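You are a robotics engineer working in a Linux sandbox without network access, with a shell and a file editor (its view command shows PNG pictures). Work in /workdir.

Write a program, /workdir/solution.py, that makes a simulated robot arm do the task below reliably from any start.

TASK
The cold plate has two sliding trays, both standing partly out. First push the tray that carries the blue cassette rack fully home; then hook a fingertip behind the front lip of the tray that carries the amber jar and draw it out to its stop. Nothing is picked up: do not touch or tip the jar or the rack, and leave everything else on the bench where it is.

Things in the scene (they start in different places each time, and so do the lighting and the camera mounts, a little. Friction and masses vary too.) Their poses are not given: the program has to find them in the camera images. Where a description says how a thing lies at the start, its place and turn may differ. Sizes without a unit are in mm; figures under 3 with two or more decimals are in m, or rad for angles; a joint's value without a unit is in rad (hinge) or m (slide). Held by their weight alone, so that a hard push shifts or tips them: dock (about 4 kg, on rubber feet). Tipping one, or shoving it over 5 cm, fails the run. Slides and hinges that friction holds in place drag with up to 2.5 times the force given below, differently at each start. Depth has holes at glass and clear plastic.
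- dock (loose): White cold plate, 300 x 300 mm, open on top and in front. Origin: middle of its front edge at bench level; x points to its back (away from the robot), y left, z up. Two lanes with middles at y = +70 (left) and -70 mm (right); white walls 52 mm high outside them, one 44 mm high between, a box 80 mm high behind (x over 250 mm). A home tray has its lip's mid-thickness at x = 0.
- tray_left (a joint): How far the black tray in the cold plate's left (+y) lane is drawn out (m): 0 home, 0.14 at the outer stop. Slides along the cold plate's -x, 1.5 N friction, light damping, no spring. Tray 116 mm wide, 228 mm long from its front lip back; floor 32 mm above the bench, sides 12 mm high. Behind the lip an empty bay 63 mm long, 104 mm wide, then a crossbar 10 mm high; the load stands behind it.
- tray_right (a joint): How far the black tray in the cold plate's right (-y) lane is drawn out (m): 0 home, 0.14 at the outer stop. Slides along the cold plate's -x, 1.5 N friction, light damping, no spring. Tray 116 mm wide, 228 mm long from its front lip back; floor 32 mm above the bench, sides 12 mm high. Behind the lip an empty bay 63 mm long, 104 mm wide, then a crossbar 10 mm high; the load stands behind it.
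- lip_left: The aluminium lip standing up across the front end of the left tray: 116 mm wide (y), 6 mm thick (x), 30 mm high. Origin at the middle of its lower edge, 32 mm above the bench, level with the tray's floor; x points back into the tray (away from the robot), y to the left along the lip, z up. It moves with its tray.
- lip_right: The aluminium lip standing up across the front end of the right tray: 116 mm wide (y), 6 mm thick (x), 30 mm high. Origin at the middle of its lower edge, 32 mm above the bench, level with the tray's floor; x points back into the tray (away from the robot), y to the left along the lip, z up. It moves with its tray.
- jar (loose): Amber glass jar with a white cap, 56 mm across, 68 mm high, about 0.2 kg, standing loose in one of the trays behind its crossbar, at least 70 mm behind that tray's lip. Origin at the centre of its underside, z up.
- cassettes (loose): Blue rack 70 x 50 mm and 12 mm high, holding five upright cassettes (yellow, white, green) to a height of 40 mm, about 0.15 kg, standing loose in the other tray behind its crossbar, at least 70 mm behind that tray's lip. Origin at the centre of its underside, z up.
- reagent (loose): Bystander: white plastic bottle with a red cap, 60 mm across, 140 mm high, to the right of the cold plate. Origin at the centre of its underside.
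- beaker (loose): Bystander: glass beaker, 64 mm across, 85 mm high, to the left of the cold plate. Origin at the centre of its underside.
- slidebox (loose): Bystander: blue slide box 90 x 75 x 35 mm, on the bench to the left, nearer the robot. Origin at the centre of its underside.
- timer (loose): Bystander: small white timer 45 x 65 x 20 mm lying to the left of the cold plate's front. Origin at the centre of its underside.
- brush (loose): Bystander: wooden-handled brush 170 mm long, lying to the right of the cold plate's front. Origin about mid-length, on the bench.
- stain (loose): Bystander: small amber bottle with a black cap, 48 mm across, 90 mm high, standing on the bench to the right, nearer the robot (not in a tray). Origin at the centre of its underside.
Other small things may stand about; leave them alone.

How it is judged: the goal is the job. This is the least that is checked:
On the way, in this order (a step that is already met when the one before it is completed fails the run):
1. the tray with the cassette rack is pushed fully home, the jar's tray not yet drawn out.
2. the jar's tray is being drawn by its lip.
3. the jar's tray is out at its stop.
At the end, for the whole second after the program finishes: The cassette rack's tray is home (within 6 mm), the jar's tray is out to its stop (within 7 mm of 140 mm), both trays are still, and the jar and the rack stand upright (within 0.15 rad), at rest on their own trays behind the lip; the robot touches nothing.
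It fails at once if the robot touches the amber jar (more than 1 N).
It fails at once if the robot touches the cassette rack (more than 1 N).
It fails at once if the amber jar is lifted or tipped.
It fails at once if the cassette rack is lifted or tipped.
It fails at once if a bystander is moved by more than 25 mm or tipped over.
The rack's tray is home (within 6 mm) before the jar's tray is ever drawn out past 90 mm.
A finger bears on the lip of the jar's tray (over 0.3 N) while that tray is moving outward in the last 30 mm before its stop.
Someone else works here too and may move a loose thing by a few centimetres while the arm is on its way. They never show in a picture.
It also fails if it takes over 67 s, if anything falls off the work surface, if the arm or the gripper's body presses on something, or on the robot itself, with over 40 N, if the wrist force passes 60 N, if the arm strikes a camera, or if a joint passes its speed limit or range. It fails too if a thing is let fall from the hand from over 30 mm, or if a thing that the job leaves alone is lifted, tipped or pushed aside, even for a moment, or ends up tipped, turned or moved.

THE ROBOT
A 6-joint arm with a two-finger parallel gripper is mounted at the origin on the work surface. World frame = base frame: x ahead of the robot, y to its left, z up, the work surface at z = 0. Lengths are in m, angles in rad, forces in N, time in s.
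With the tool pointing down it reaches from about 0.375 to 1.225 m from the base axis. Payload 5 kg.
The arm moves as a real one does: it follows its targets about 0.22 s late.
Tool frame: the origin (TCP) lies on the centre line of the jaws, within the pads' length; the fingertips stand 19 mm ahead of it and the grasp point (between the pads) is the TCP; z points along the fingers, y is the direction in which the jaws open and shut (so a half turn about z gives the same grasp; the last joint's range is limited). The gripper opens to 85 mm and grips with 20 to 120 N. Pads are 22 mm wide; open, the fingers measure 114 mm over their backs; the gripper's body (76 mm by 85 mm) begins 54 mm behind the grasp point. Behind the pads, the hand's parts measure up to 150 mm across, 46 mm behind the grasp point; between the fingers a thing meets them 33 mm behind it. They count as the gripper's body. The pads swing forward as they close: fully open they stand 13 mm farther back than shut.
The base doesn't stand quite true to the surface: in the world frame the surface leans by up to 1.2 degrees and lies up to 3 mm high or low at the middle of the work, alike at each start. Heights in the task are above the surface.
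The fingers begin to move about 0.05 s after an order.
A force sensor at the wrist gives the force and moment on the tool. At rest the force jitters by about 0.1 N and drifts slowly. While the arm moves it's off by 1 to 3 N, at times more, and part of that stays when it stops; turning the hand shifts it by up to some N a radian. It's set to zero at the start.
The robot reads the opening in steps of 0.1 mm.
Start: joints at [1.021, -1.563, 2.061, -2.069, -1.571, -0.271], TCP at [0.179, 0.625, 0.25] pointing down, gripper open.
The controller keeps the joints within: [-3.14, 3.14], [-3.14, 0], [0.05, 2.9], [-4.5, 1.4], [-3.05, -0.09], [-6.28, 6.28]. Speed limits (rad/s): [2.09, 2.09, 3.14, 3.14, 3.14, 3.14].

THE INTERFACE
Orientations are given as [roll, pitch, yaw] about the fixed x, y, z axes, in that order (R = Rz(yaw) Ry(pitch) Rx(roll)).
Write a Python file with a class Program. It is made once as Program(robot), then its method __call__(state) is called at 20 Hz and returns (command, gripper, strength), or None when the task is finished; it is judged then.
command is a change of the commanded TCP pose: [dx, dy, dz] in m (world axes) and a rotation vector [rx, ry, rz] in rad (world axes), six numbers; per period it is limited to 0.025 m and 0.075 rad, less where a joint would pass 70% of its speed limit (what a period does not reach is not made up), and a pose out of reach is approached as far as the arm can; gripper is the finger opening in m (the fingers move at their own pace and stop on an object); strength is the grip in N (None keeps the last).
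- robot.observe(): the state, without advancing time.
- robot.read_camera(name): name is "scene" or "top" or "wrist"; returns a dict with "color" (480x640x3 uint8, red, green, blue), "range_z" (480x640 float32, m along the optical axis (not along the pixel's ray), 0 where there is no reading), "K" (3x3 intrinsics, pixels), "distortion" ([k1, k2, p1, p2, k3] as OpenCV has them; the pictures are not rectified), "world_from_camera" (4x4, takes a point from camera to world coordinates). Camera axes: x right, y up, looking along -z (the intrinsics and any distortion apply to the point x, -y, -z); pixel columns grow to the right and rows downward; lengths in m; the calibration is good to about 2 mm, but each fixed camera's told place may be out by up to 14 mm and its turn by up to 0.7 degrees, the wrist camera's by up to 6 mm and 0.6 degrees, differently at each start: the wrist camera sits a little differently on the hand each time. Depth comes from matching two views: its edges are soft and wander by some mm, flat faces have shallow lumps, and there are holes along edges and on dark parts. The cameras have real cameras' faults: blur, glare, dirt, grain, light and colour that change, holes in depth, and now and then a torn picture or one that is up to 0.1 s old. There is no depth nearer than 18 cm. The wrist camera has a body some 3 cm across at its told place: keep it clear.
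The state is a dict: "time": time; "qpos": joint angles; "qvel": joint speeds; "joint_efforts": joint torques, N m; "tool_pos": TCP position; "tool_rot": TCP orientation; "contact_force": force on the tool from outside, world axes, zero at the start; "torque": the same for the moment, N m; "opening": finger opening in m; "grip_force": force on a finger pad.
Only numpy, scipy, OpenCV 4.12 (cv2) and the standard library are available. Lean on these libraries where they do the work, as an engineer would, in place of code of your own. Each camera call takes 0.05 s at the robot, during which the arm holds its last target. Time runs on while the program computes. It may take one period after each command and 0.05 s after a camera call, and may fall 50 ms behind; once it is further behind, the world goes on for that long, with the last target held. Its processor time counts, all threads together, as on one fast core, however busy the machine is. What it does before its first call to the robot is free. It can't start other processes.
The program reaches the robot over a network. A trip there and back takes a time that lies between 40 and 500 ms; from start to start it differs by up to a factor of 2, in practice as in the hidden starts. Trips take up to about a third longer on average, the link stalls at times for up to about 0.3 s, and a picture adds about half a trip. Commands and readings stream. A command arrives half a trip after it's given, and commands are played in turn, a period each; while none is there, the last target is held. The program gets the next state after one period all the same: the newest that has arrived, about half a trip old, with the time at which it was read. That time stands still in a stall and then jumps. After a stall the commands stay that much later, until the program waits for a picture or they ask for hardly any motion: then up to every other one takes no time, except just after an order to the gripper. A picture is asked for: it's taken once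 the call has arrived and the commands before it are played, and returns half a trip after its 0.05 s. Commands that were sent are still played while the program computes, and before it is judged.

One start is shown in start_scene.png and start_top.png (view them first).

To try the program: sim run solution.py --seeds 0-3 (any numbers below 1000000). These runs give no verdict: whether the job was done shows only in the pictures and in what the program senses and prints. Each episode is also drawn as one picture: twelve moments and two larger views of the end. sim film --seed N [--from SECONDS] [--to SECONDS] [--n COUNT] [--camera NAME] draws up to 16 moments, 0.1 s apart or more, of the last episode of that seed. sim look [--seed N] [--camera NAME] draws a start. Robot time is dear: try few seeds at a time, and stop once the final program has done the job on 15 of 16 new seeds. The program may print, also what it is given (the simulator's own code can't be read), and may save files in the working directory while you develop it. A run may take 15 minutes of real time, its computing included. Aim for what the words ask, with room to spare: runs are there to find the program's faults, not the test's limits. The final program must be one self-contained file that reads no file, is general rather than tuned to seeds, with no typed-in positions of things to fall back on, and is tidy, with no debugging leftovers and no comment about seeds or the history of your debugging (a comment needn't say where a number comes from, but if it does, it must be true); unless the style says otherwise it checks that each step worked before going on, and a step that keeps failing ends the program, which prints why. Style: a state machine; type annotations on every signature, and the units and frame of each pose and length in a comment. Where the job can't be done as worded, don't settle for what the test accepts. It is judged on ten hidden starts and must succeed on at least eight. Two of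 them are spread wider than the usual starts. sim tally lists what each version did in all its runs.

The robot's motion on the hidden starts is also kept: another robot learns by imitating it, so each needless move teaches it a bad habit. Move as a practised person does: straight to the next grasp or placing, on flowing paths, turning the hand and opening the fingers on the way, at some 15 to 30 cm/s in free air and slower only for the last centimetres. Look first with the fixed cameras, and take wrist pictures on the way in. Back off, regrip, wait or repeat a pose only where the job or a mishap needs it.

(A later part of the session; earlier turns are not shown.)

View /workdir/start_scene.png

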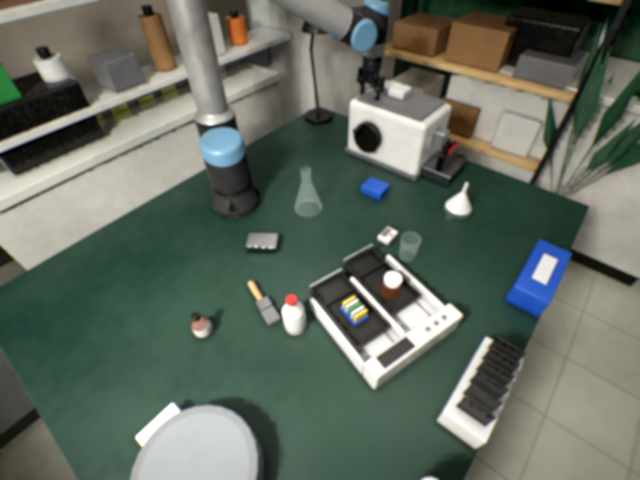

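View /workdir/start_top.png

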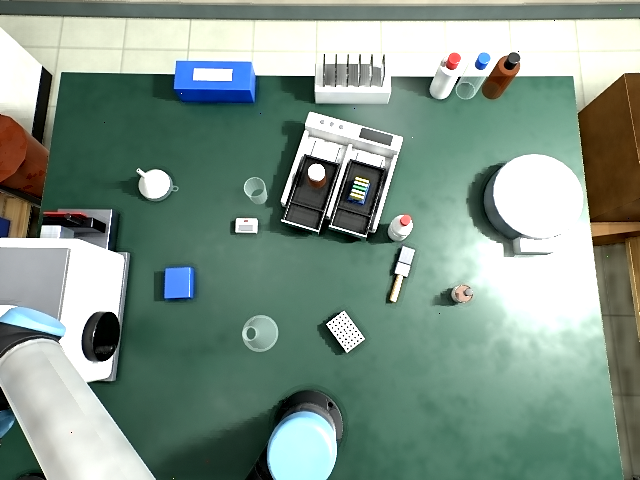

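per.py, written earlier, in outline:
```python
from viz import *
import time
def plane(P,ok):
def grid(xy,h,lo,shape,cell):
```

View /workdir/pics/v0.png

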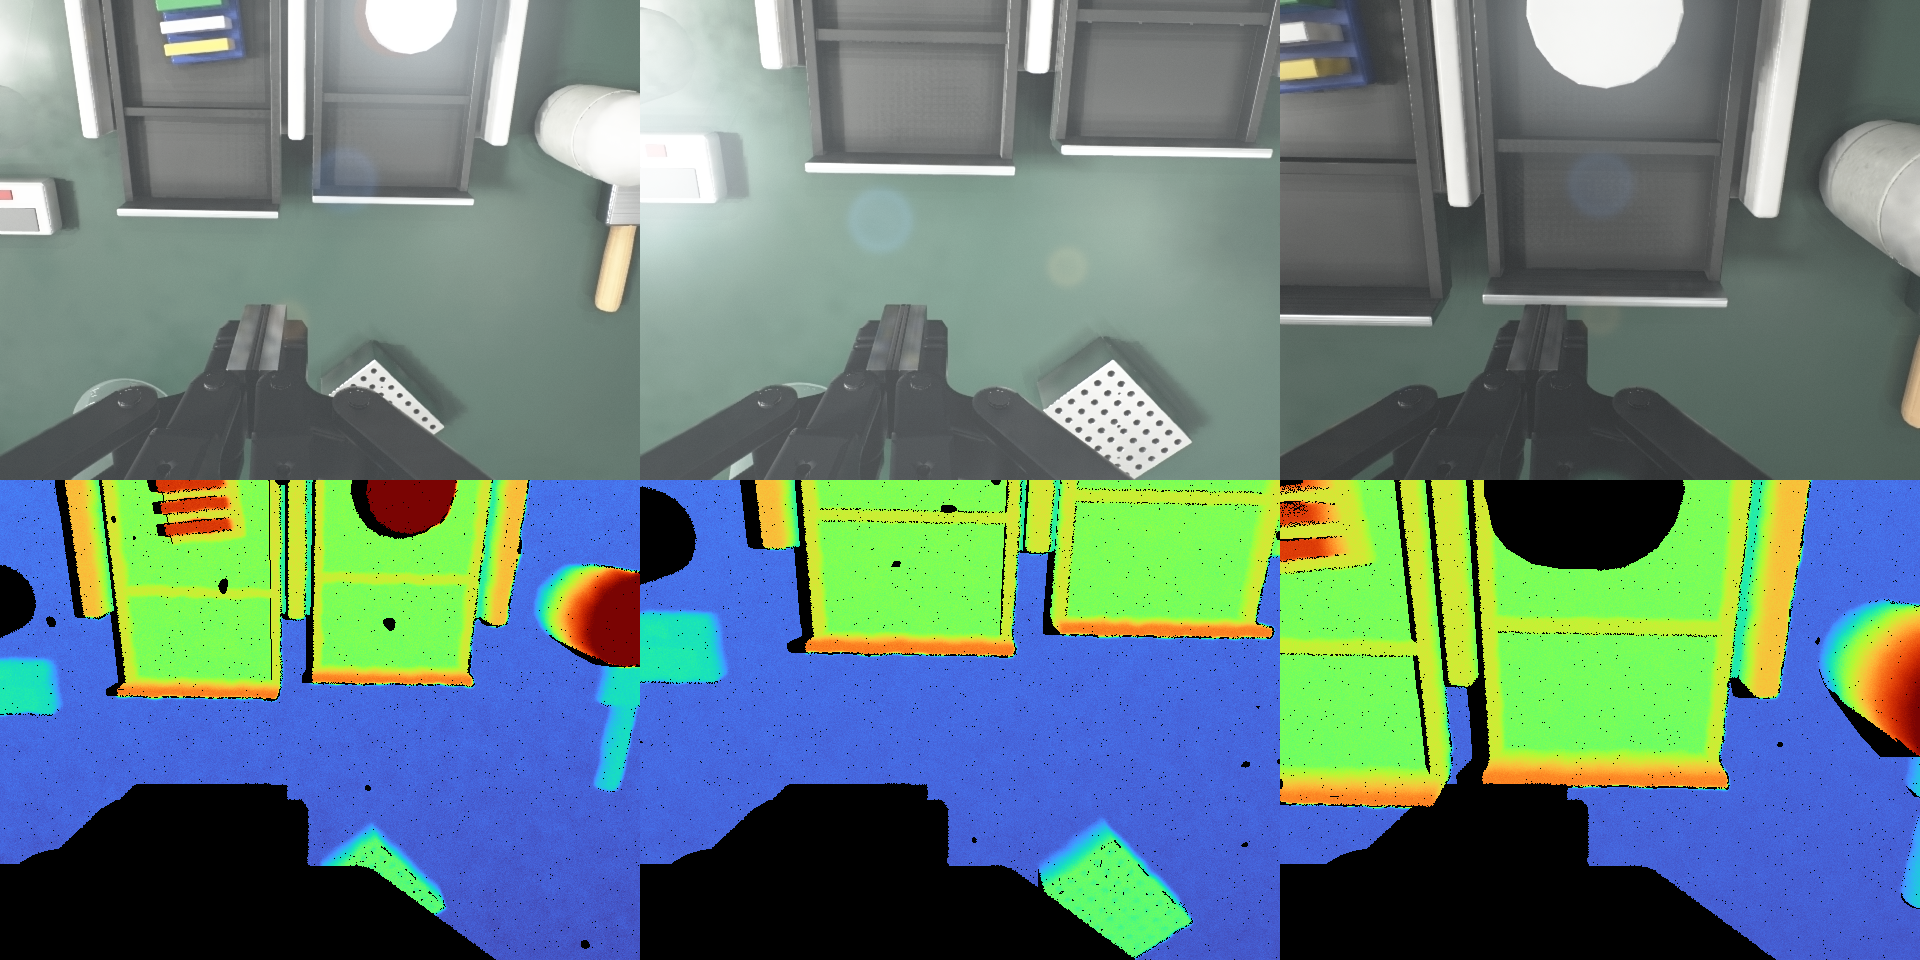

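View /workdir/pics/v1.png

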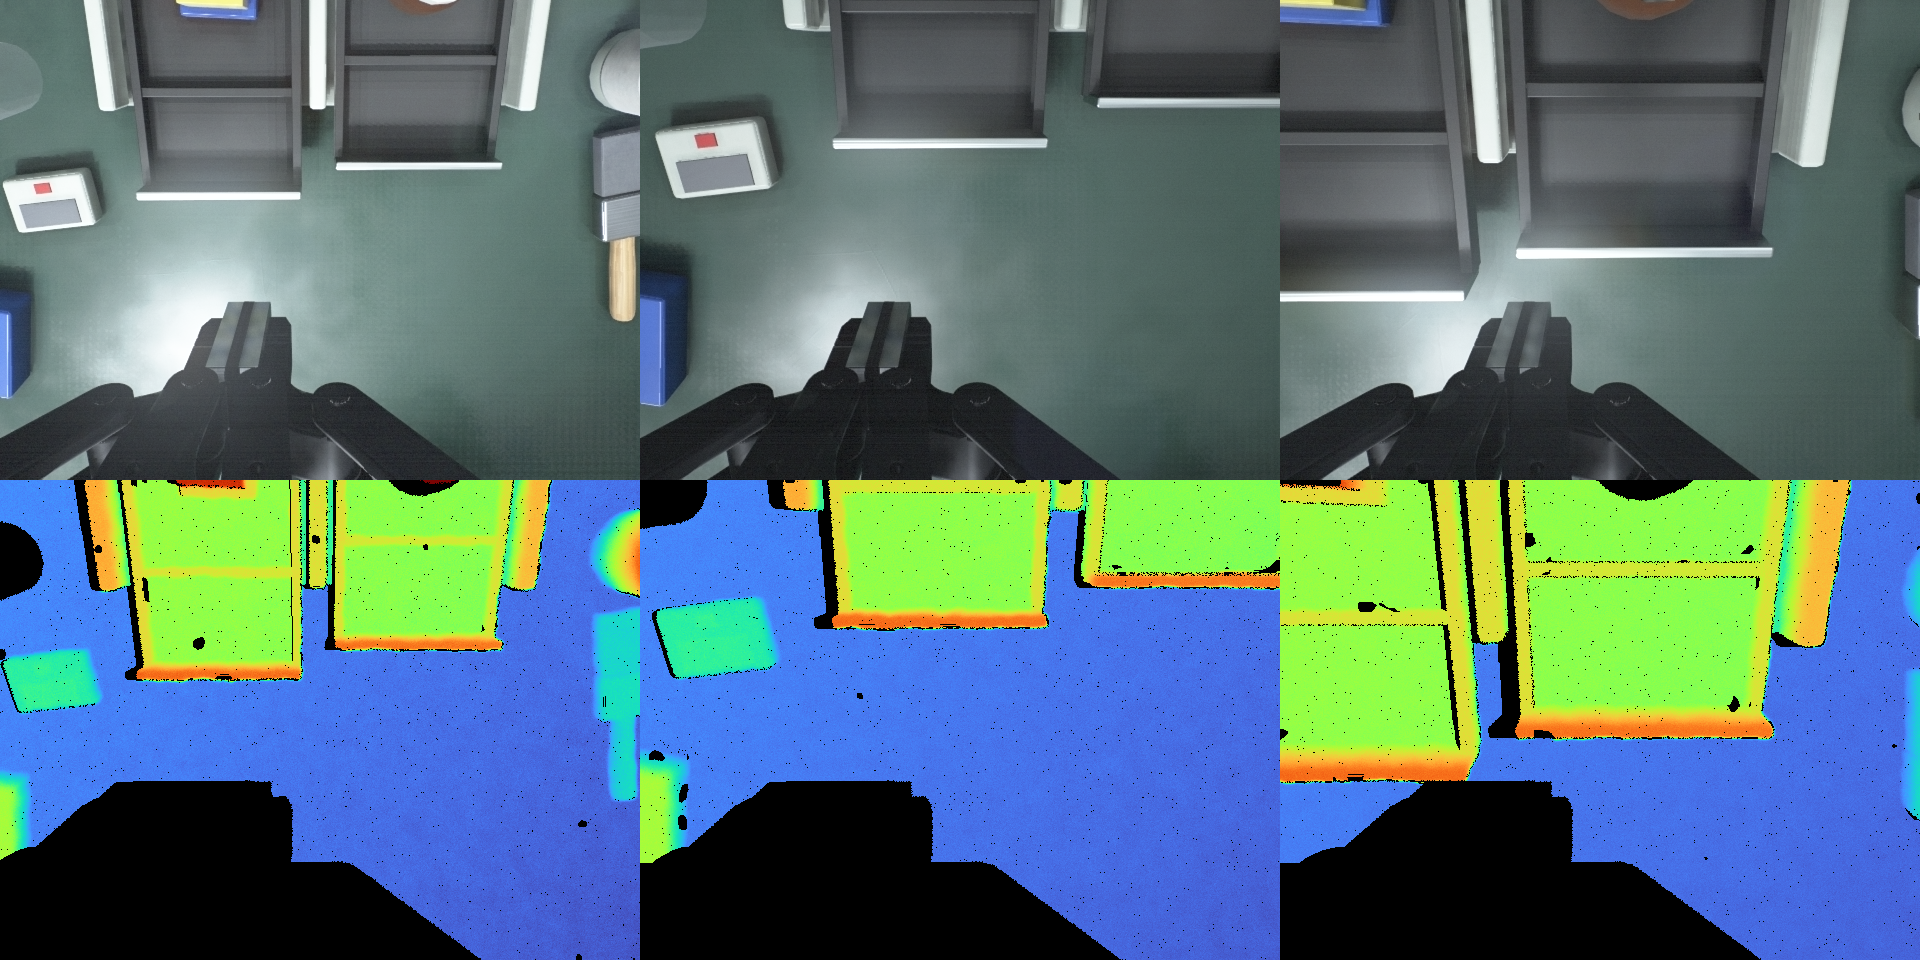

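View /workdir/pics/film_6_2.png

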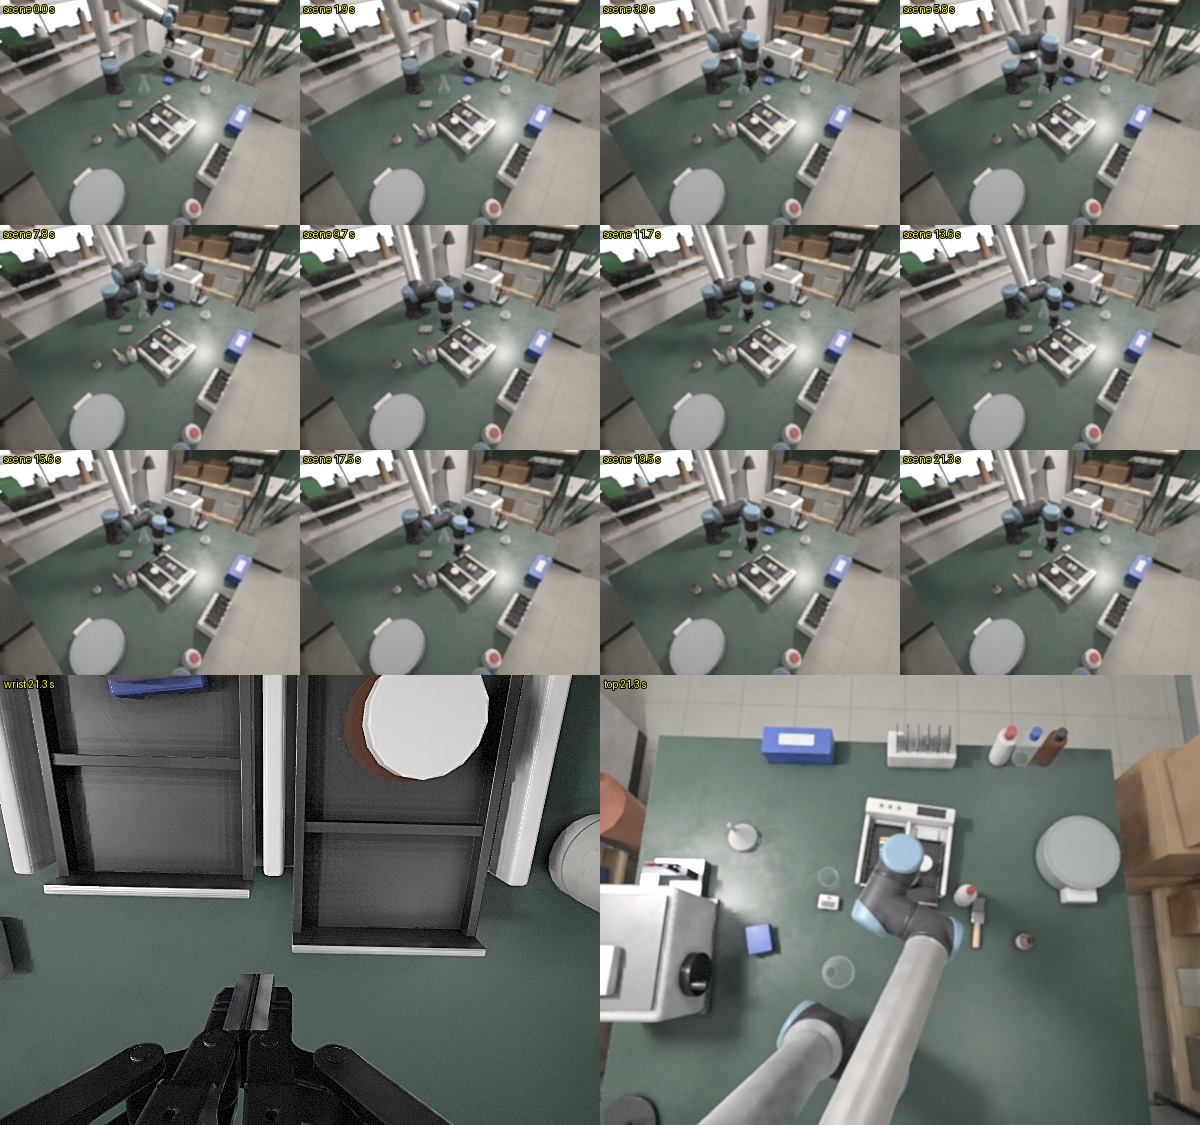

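```bash
cd /workdir; cat > t3.py <<'E'
from per import *
import matplotlib; matplotlib.use('Agg')
E
python3 -c "import matplotlib" ; cat > t3.py <<'E'
from per import *
def wplane(P,ok):
    Q=P[ok&(P[...,2]<0.022)][::7]
    A=np.c_[Q[:,:2],np.ones(len(Q))]; c=np.array([0,0,np.median(Q[:,2])])
    for t in (.01,.005,.003,.002):
        m=np.abs(A@c-Q[:,2])<t; c=np.linalg.lstsq(A[m],Q[m,2],rcond=None)[0]
    return c,np.std((A@c-Q[:,2])[m])
rows=[]
for k,f in enumerate(sorted(glob.glob('data/ex_*.pkl'))):
    log,pics,(a,o,c)=pickle.load(open(f,'rb'));row=[]
    for i in (2,4,6):
        im=pics[i][1];P=cloud(im);ok=im['range_z']>0;c,sd=wplane(P,ok);print(c.round(4),sd,c@np.r_[o,1])
        P=P[ok];h=P[:,2]-P[:,:2]@c[:2]-c[2];R=np.array([[np.cos(a),-np.sin(a)],[np.sin(a),np.cos(a)]]);xy=(P[:,:2]-o)@R
        print(np.histogram(h,np.arange(.0155,.07,.001))[0])
        s,n=grid(xy,h,np.array([-.1,-.18]),(160,360),.001);H=s/np.maximum(n,1)
        v=cv2.applyColorMap((np.clip(H/.07,0,1)*255).astype(np.uint8),cv2.COLORMAP_TURBO);v[n==0]=0
        row.append(cv2.resize(v[::-1,::-1],None,fx=2.5,fy=2.5,interpolation=cv2.INTER_NEAREST))
    rows.append(np.vstack(row))
cv2.imwrite('pics/v.png',np.hstack(rows))
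E
python3 t3.py
```

View /workdir/pics/v.png

```text
[ 0.0102  0.0003 -0.0019] 0.0007710430749195156 0.003472723904734738
[  447   492   757  1248  1530  1161   941   727   482   337   319   367
   420   413   974  6584 18318 14188  3718  1152   977   892   853   936
  1071  1396  2085  3182  4386  2837   912   516   476   529   711  1238
  1999  1327   458   265   257   285   311   341   403   680   890   410
   146   121   121   138   147   155]
[ 0.0101  0.0002 -0.0017] 0.0007076664088497572 0.003690688162831495
[  262   273   424   822  1432  1519  1120   473   292   237   216   195
   243   487  1350  9065 25463 16379  3081   864   752   652   639   761
   854  1528  2582  3023  3597  2052   450   202   217   244   266   478
   827   487   232   196   191   204   271   325   436   986  1582   736
    57     0     0     0     0     0]
[ 0.0102  0.0002 -0.0022] 0.0006638885943985044 0.0032127340939767444
[   83    78    87    63    85   102   238   346   277   252   342   399
   371   346   680  9123 33947 24192  4303  1483  1288  1298  1353  1425
  1490  2381  3857  5140  7949  4693  1044   618   644   753   854  1408
  2337  1443   467   351   376   382   437   496   636  1226  2156   869
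    49     0     0     0     0     0]
[ 0.0079  0.0082 -0.0001] 0.0007770881012606577 0.005330750184815444
[  805  1573  1729  1961  2107  1558  1127   712   422   346   301   297
   271   295   775  6191 18358 14504  4013  1300   866   788   780   869
   861  1311  1868  2585  3523  2332   730   376   380   433   504   974
  1558  1117   353   212   226   201   253   277   351   608   887   466
    88    28    22     5     9    10]
[ 0.0075  0.0084 -0.0003] 0.0007155156449606057 0.005015904375633642
[  253   278   428  1167  2336  2123  1160   352   166   166   124   122
   141   158   392  4440 16457 13493  3412  1524   627   331   342   339
   410   625  1454  1776  2111  1285   314   138   132   141   160   215
   362   299   153   136   130   167   205   263   374   821  1511   869
    98     2     0     0     0     0]
[ 0.0076  0.0083 -0.    ] 0.0006559098911898706 0.005281127801343345
[  118   123   161   204   286   168   358   360   176    59    58    55
   107   228   546  7234 30077 24370  4472  1197  1052  1091  1097  1105
  1265  1978  3825  4786  6541  4348  1096   614   631   769   888  1332
  2096  1370   405   277   291   306   356   395   506  1085  2081  1178
   110     1     0     0     0     0]
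Traceback (most recent call last):
  File "<string>", line 1, in <module>
    import matplotlib
ModuleNotFoundError: No module named 'matplotlib'
```

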